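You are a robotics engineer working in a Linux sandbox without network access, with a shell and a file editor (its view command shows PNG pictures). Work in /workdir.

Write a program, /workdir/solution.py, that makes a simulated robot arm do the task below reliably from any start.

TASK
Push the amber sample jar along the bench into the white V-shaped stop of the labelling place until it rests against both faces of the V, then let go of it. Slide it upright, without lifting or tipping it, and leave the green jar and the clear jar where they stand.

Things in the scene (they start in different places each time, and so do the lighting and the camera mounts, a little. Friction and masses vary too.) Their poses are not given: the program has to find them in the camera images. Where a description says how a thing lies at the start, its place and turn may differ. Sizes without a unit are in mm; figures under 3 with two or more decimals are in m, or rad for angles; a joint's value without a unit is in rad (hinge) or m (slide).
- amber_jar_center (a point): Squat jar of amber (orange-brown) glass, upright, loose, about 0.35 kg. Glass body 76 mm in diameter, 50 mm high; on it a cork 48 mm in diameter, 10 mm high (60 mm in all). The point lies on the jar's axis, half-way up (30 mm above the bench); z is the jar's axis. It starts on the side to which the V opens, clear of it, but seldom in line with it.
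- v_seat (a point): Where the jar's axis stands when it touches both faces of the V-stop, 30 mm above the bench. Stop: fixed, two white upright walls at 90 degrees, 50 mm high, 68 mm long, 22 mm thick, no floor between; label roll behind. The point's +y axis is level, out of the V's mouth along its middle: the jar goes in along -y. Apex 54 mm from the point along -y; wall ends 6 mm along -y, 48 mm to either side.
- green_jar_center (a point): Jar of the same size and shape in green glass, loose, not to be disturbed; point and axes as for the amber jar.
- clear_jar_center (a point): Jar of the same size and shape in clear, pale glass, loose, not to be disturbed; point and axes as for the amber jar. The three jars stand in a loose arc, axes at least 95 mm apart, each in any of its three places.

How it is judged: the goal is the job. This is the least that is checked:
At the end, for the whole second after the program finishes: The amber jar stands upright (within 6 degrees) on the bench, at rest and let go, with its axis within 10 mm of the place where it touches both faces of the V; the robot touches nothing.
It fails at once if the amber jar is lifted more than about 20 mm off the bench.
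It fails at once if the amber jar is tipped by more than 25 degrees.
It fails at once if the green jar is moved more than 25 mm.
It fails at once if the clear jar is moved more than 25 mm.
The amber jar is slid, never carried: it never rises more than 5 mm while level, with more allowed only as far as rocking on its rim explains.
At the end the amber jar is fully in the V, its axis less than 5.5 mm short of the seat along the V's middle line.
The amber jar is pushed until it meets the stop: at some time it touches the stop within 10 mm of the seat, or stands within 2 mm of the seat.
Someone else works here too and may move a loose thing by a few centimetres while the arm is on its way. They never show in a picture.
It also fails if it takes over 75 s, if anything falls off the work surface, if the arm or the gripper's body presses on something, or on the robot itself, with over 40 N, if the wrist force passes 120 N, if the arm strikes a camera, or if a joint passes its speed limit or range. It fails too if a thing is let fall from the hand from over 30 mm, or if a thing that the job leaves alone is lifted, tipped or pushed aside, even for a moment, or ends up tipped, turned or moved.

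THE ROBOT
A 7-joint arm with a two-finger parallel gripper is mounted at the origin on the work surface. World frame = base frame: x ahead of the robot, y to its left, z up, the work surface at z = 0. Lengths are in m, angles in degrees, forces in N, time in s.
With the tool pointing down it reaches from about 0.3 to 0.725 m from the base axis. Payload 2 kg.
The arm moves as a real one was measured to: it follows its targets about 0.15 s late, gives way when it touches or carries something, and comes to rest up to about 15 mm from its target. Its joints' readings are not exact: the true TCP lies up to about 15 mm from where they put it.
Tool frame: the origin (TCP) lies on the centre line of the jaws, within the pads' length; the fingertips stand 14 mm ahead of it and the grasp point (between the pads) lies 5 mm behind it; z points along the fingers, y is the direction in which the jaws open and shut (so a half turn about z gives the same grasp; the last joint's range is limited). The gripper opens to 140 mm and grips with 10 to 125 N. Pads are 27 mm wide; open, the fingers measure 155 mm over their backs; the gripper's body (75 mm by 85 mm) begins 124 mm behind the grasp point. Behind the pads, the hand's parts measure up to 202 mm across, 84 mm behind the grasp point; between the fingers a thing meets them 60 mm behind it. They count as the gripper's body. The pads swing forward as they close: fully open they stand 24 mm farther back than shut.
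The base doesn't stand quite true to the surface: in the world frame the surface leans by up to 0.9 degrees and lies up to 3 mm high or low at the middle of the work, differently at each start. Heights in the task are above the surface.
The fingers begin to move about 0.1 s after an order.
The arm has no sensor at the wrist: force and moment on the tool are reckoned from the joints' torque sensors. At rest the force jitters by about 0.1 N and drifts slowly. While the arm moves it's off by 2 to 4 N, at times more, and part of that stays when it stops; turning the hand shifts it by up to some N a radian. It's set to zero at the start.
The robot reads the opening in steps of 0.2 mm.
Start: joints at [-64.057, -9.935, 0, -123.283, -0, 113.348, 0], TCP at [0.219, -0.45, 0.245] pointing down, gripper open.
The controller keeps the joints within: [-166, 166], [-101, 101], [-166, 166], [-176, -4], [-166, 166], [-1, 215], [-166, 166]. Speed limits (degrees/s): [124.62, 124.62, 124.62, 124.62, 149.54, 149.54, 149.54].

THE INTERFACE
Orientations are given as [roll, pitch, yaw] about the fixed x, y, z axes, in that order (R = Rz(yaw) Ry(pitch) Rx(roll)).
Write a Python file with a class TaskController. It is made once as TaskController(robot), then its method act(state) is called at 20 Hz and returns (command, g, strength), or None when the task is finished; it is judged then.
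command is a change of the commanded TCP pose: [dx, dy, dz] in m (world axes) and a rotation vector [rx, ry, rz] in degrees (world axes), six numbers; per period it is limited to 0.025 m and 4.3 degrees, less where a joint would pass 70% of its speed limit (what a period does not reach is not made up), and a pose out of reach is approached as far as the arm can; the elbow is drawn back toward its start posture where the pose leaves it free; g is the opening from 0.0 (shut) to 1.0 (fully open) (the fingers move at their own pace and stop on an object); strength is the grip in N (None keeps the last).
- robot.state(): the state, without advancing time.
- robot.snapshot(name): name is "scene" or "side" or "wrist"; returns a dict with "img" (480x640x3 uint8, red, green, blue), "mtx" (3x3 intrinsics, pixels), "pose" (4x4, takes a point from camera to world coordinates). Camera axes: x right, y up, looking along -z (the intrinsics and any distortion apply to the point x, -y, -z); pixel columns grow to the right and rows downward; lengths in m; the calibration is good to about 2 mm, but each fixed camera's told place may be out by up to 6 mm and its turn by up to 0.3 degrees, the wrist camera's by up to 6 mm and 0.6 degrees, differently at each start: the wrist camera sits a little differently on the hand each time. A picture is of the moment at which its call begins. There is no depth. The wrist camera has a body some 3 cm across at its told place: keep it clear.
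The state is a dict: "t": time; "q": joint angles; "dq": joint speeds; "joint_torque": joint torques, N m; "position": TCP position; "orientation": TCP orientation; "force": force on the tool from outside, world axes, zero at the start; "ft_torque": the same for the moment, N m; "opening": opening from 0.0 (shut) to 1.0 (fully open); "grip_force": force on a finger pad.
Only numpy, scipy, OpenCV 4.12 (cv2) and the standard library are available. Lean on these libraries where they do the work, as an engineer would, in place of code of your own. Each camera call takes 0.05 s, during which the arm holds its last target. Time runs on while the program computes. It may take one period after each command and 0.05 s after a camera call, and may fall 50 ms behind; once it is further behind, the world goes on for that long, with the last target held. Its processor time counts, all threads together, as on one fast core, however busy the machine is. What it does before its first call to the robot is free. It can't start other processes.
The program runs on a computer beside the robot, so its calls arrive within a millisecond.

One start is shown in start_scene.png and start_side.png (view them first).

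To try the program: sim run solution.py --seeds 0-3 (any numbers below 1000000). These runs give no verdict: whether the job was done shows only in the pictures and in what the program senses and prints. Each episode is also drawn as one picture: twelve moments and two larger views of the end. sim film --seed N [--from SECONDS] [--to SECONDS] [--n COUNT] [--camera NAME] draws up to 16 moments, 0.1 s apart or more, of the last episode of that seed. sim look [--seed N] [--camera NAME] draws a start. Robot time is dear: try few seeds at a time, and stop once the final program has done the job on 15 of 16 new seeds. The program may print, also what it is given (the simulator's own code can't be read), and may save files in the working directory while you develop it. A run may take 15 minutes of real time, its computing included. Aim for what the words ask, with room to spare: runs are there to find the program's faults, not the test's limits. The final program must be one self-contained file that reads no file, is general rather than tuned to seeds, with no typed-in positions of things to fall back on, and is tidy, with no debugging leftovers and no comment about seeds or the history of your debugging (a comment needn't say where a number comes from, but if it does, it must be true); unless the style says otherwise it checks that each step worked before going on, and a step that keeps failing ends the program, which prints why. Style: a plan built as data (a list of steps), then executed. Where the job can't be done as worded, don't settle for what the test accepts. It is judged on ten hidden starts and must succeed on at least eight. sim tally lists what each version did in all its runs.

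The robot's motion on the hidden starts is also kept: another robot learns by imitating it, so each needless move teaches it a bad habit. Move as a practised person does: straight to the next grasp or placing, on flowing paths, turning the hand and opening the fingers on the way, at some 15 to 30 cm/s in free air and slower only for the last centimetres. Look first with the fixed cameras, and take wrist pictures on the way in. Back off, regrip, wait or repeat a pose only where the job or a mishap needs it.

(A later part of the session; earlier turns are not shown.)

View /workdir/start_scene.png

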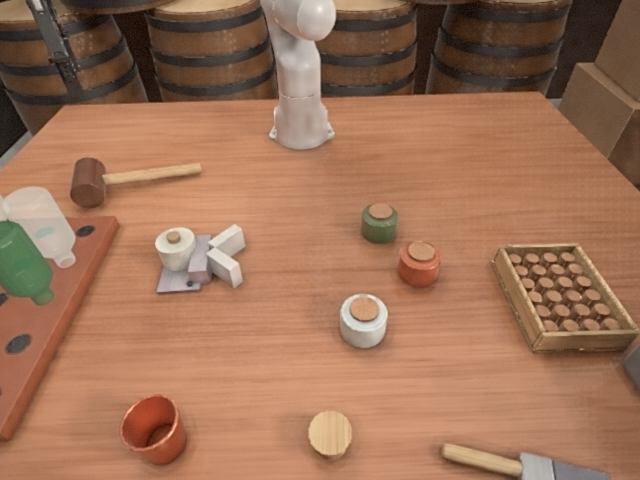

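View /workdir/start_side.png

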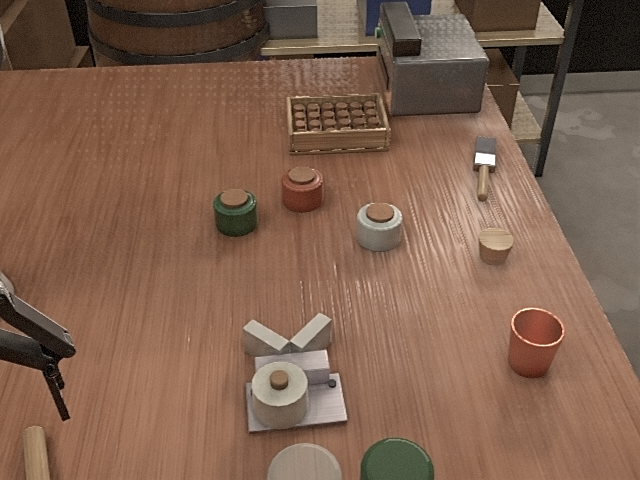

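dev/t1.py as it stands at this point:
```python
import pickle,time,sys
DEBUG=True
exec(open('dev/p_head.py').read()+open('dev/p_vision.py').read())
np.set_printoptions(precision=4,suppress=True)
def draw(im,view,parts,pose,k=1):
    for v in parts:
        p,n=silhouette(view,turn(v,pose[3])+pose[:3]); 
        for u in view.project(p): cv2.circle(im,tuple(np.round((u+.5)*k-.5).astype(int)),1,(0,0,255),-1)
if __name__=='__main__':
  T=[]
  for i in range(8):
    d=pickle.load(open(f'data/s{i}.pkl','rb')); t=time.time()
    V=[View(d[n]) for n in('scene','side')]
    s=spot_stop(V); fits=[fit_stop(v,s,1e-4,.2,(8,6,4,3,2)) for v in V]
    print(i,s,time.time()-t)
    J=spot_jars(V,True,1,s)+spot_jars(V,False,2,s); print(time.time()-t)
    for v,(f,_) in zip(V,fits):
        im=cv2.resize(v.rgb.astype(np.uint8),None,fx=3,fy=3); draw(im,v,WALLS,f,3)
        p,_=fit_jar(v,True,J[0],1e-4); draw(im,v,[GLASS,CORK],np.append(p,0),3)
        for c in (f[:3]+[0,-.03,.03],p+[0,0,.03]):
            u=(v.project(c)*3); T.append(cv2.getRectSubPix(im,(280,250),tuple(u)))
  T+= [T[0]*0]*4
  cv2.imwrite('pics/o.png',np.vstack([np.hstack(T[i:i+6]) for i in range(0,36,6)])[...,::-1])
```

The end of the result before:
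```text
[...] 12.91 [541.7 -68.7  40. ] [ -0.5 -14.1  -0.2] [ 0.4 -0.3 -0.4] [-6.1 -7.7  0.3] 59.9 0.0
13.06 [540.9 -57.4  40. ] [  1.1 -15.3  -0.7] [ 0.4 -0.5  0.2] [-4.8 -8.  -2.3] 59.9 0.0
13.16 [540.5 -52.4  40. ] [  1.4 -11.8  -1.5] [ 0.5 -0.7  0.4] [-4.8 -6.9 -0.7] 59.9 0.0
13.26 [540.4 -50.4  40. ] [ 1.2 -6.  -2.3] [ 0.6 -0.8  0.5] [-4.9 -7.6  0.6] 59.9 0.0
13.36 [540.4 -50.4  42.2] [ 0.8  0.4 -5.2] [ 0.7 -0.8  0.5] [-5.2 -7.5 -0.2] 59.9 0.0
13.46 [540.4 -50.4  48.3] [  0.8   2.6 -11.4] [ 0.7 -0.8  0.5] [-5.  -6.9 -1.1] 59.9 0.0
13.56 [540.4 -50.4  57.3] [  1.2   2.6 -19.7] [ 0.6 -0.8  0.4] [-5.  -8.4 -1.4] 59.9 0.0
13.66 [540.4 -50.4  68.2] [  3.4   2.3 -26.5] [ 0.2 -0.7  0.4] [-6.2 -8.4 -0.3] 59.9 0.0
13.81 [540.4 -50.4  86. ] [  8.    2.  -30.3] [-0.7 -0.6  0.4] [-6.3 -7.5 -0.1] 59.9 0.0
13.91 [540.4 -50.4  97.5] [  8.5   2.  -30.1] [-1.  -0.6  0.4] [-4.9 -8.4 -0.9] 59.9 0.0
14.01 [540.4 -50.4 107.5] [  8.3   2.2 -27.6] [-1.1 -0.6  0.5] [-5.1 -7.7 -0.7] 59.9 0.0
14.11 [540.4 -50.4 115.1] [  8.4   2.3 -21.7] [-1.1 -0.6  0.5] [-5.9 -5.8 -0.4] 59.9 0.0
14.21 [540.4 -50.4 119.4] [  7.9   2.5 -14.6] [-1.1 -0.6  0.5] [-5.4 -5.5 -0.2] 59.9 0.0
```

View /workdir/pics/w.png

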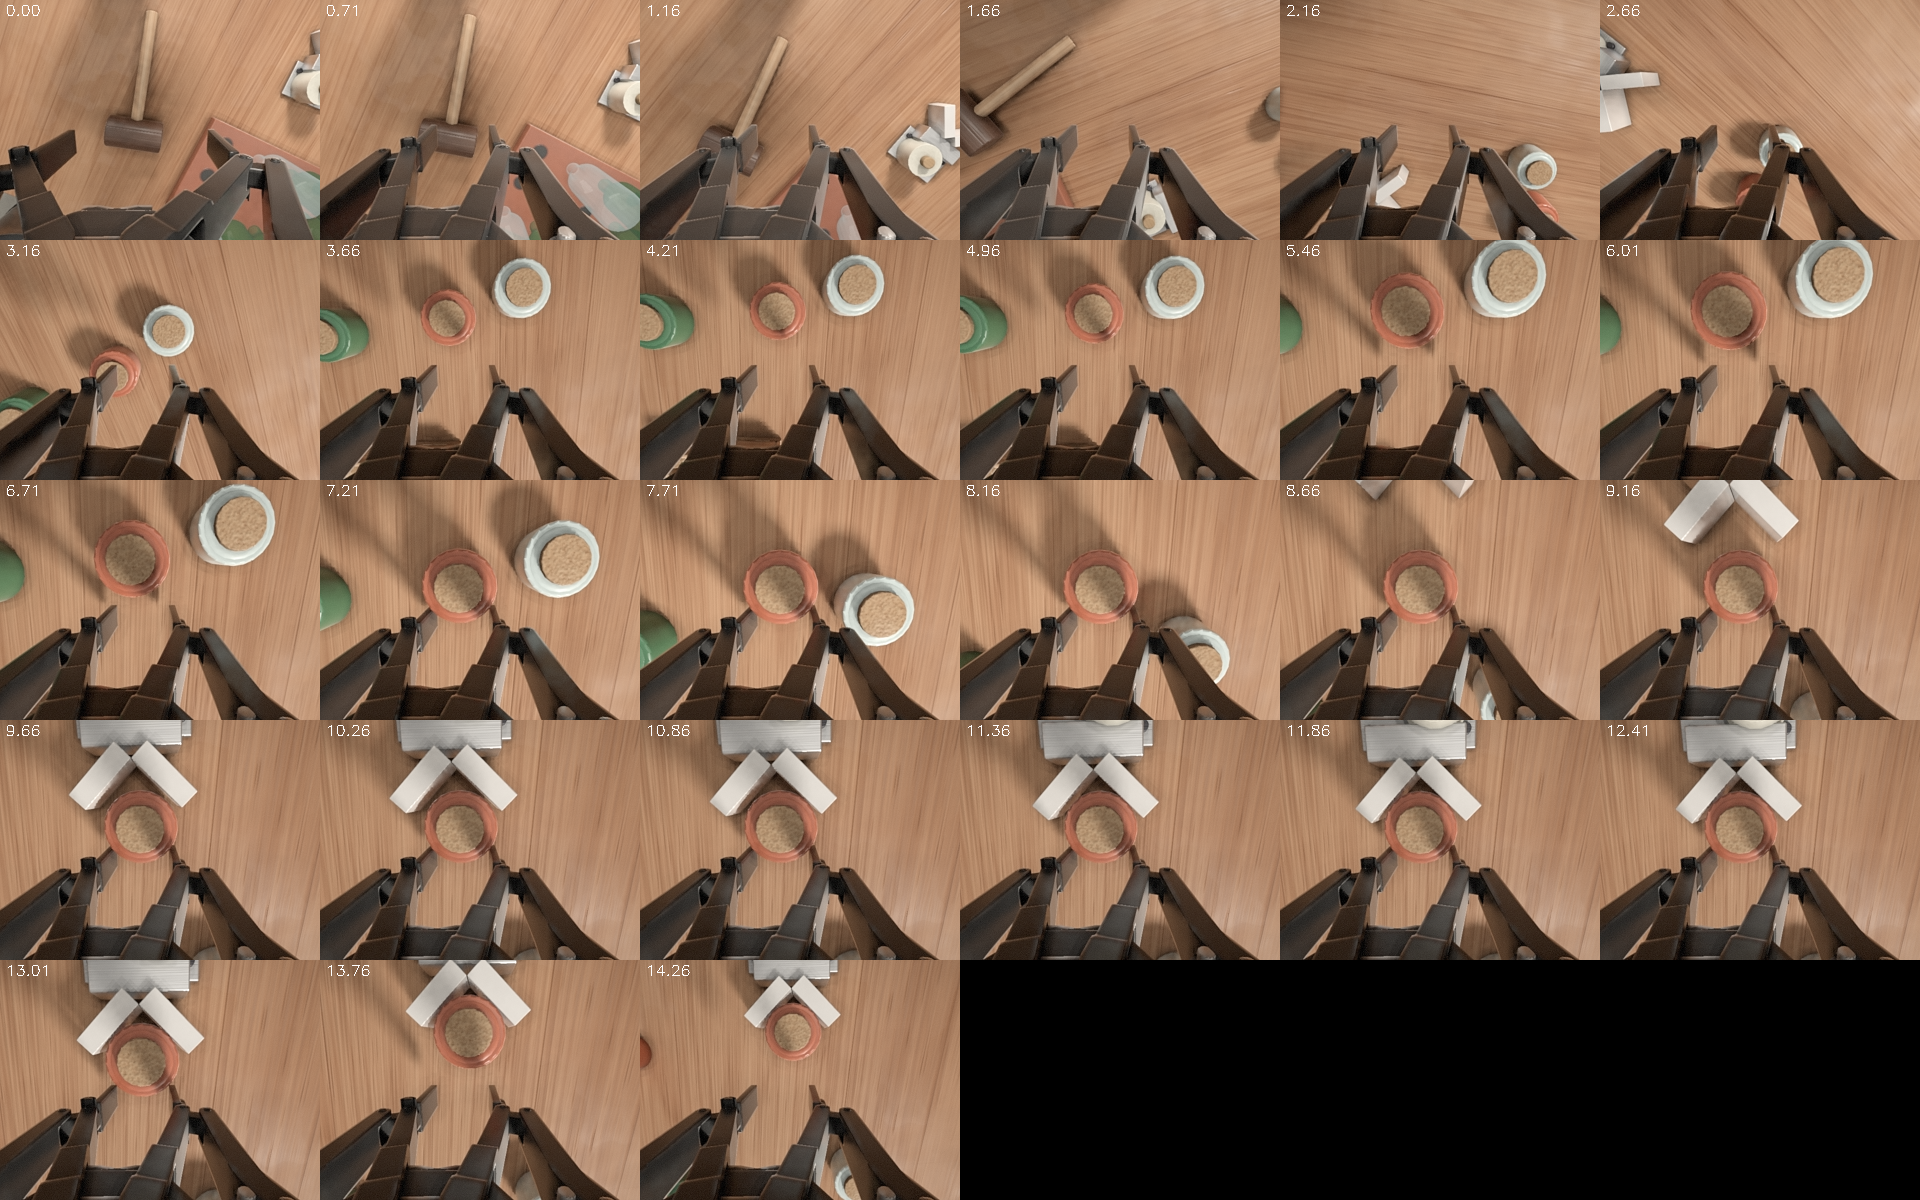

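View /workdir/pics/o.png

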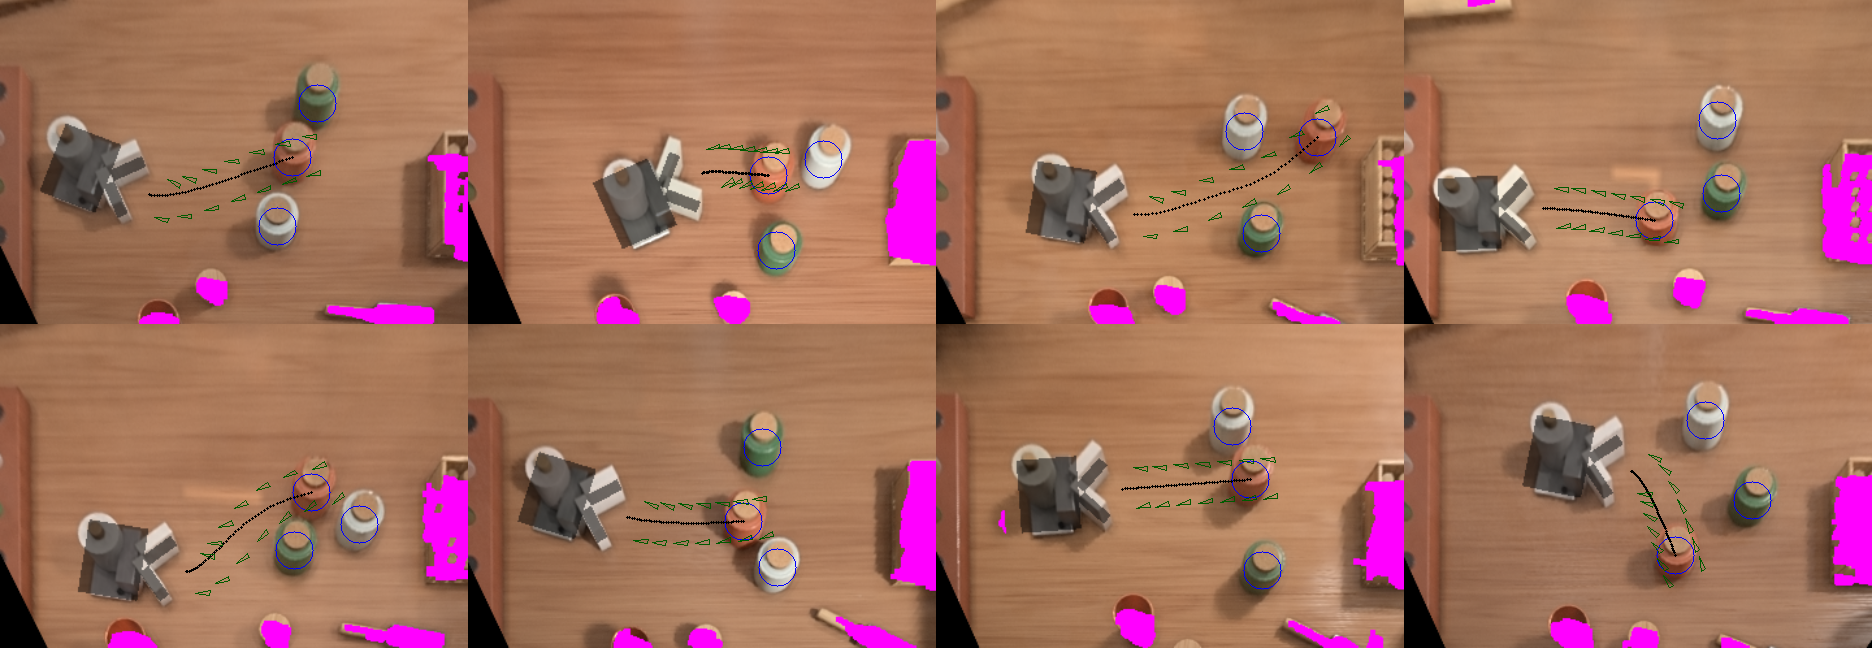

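```bash
cd /workdir; cat > dev/t5.py <<'E'
import sys; sys.path.insert(0,'dev')
from t1 import *
d=pickle.load(open('data/exp.pkl','rb'))
def tool(st):
    T=np.eye(4); T[:3,:3]=Rotation.from_euler('xyz',st['orientation'],degrees=True).as_matrix(); T[:3,3]=st['position']; return T
T=[]
for k,(st,s) in enumerate(d['shots']):
    if k<6: continue
    v=View(s); im=cv2.resize(s['img'],None,fx=2,fy=2,interpolation=cv2.INTER_CUBIC); H=tool(st); out='%.2f '%st['t']
    for i,j in enumerate(d['jars']):
        if i==0 and st['t']>7: j=np.r_[(H@[-CRADLE_DEPTH,0,0,1])[:2],0] if st['t']<12.6 else np.r_[d['stop'][:2],0]
        if not v.shows(j+[0,0,.05]): continue
        g=np.stack(np.meshgrid(*2*[np.arange(-.03,.031,.003)]),-1).reshape(-1,2); P=j+at_height(g,0.); l=jar_likeness(v,i==0,P); p0=np.average(P,axis=0,weights=l**8)
        p,f=fit_jar(v,i==0,p0,.01); draw(im,v,[GLASS,CORK],np.r_[p,0],2); out+=' J%d %s l%.2f f%.2f'%(i,(p*1e3).round(1),l.max(),f)
        if i==0: out+=' tool %s'%((np.linalg.inv(H)@np.r_[p+[0,0,.035],1])[:3]*1e3).round(1)
    if v.shows(d['stop'][:3]+[0,0,.05]):
        p,f=fit_stop(v,d['stop'],.01,.03,(20,12,6,3,2)); draw(im,v,WALLS,p,2); out+=' V %s %.2f'%((p*1e3).round(1),f)
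    print(out, ((np.linalg.inv(H)@s['pose'])[:3,3]*1e3).round(1))
    if k in(8,11,14,17,22,26): T.append(im[:680,280:1120])
cv2.imwrite('pics/o.png',np.vstack([np.hstack(T[i:i+2]) for i in range(0,6,2)])[...,::-1])
E
python3 dev/t5.py
```

View /workdir/pics/o.png

```text
3.16  J0 [532.1 146.5   5. ] l0.97 f0.42 tool [22.7 53.  89. ] J1 [684.7 183.   -0.4] l0.75 f0.04 J2 [427.8 106.6  11. ] l1.00 f0.83 [ -65.5  -20.5 -211.1]
3.66  J0 [531.  143.4   8.6] l0.91 f0.71 tool [-65.8  23.2  68.6] J1 [706.4 168.1   7.2] l1.00 f0.38 J2 [429.4 105.5  13.1] l1.00 f0.74 [ -65.5  -20.5 -211.1]
4.21  J0 [530.7 143.    9.2] l0.95 f0.70 tool [-74.6   9.2  64.4] J1 [705.9 167.7   7.9] l1.00 f0.43 J2 [429.7 105.3  13.4] l1.00 f0.69 [ -65.5  -20.5 -211.1]
4.96  J0 [530.5 143.2   9.7] l0.95 f0.73 tool [-71.1  12.5  53. ] J1 [706.9 168.1   6.4] l1.00 f0.34 J2 [429.5 105.4  13.3] l1.00 f0.69 [ -65.5  -20.5 -211.1]
5.46  J0 [530.  144.1  10.3] l0.92 f0.66 tool [-72.2  13.    0.7] J2 [429.2 106.2  13.3] l1.00 f0.61 [ -65.5  -20.5 -211.1]
6.01  J0 [529.8 144.1  10.2] l0.95 f0.62 tool [-71.9  10.4  -6. ] J2 [428.4 105.5   6.1] l1.00 f0.50 [ -65.5  -20.5 -211.1]
6.71  J0 [529.6 144.2  10.1] l0.88 f0.67 tool [-63.9   7.5  -6.1] J2 [428.7 106.1  13. ] l1.00 f0.69 [ -65.5  -20.5 -211.1]
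7.21  J0 [527.2 139.4   5.1] l0.89 f0.67 tool [-36.2  -0.4  -4.3] J2 [427.8 105.8  13. ] l1.00 f0.69 [ -65.5  -20.5 -211.1]
7.71  J0 [529.1  86.9   4.5] l0.82 f0.65 tool [-35.   -1.4  -3.8] J2 [426.6 105.6  13. ] l1.00 f0.58 [ -65.5  -20.5 -211.1]
8.16  J0 [532.4  31.4   4.7] l0.89 f0.65 tool [-35.   -1.4  -4.2] J2 [441.5 118.8  -1.7] l0.56 f0.06 [ -65.5  -20.5 -211.1]
8.66  J0 [535.3 -29.4   4.6] l0.90 f0.66 tool [-35.   -1.4  -4. ] J2 [433.5 116.    1.1] l0.37 f0.01 V [ 545.5 -120.9    9.4   87.2] 0.18 [ -65.5  -20.5 -211.1]
9.16  J0 [535.1 -78.5   4.4] l0.90 f0.66 tool [-34.9  -1.3  -3.2] V [ 544.  -120.6    7.7   91. ] 0.58 [ -65.5  -20.5 -211.1]
9.66  J0 [ 536.5 -106.4    4.3] l0.96 f0.69 tool [-34.8  -1.2  -0.3] V [ 543.2 -120.7    7.4   91.8] 0.79 [ -65.5  -20.5 -211.1]
10.26  J0 [ 536.6 -109.8    4.3] l0.94 f0.70 tool [-34.8  -1.2   0.1] V [ 543.1 -120.7    7.3   91.8] 0.74 [ -65.5  -20.5 -211.1]
10.86  J0 [ 536.6 -112.8    4.1] l0.93 f0.69 tool [-34.7  -1.2   0.5] V [ 543.  -120.6    7.3   89.6] 0.68 [ -65.5  -20.5 -211.1]
11.36  J0 [ 538.6 -116.5    4.3] l0.93 f0.66 tool [-34.3  -1.2   0.7] V [ 542.8 -121.     7.1   91.1] 0.83 [ -65.5  -20.5 -211.1]
11.86  J0 [ 541.5 -119.2    4.1] l0.89 f0.61 tool [-34.   -1.1   0.8] V [ 542.6 -121.1    7.2   90.4] 0.84 [ -65.5  -20.5 -211.1]
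12.41  J0 [ 541.8 -119.5    3.9] l0.90 f0.63 tool [-34.   -1.2   0.9] V [ 542.6 -121.1    7.2   90.6] 0.82 [ -65.5  -20.5 -211.1]
13.01  J0 [ 542.1 -119.1    5.8] l0.84 f0.62 tool [-42.   -2.8  -1.5] V [ 542.9 -120.8    7.3   90.5] 0.73 [ -65.5  -20.5 -211.1]
13.76  J0 [ 543.  -119.8    8.5] l0.90 f0.60 tool [-70.9 -10.2   5.8] V [ 543.7 -121.     7.7   91.8] 0.67 [ -65.5  -20.5 -211.1]
14.26  J0 [ 542.9 -121.     7. ] l0.95 f0.74 tool [-73.2 -12.2  66.2] J2 [418.5 112.7   0.4] l0.44 f0.16 V [ 543.6 -122.3    7.8   89.5] 0.73 [ -65.5  -20.5 -211.1]
```

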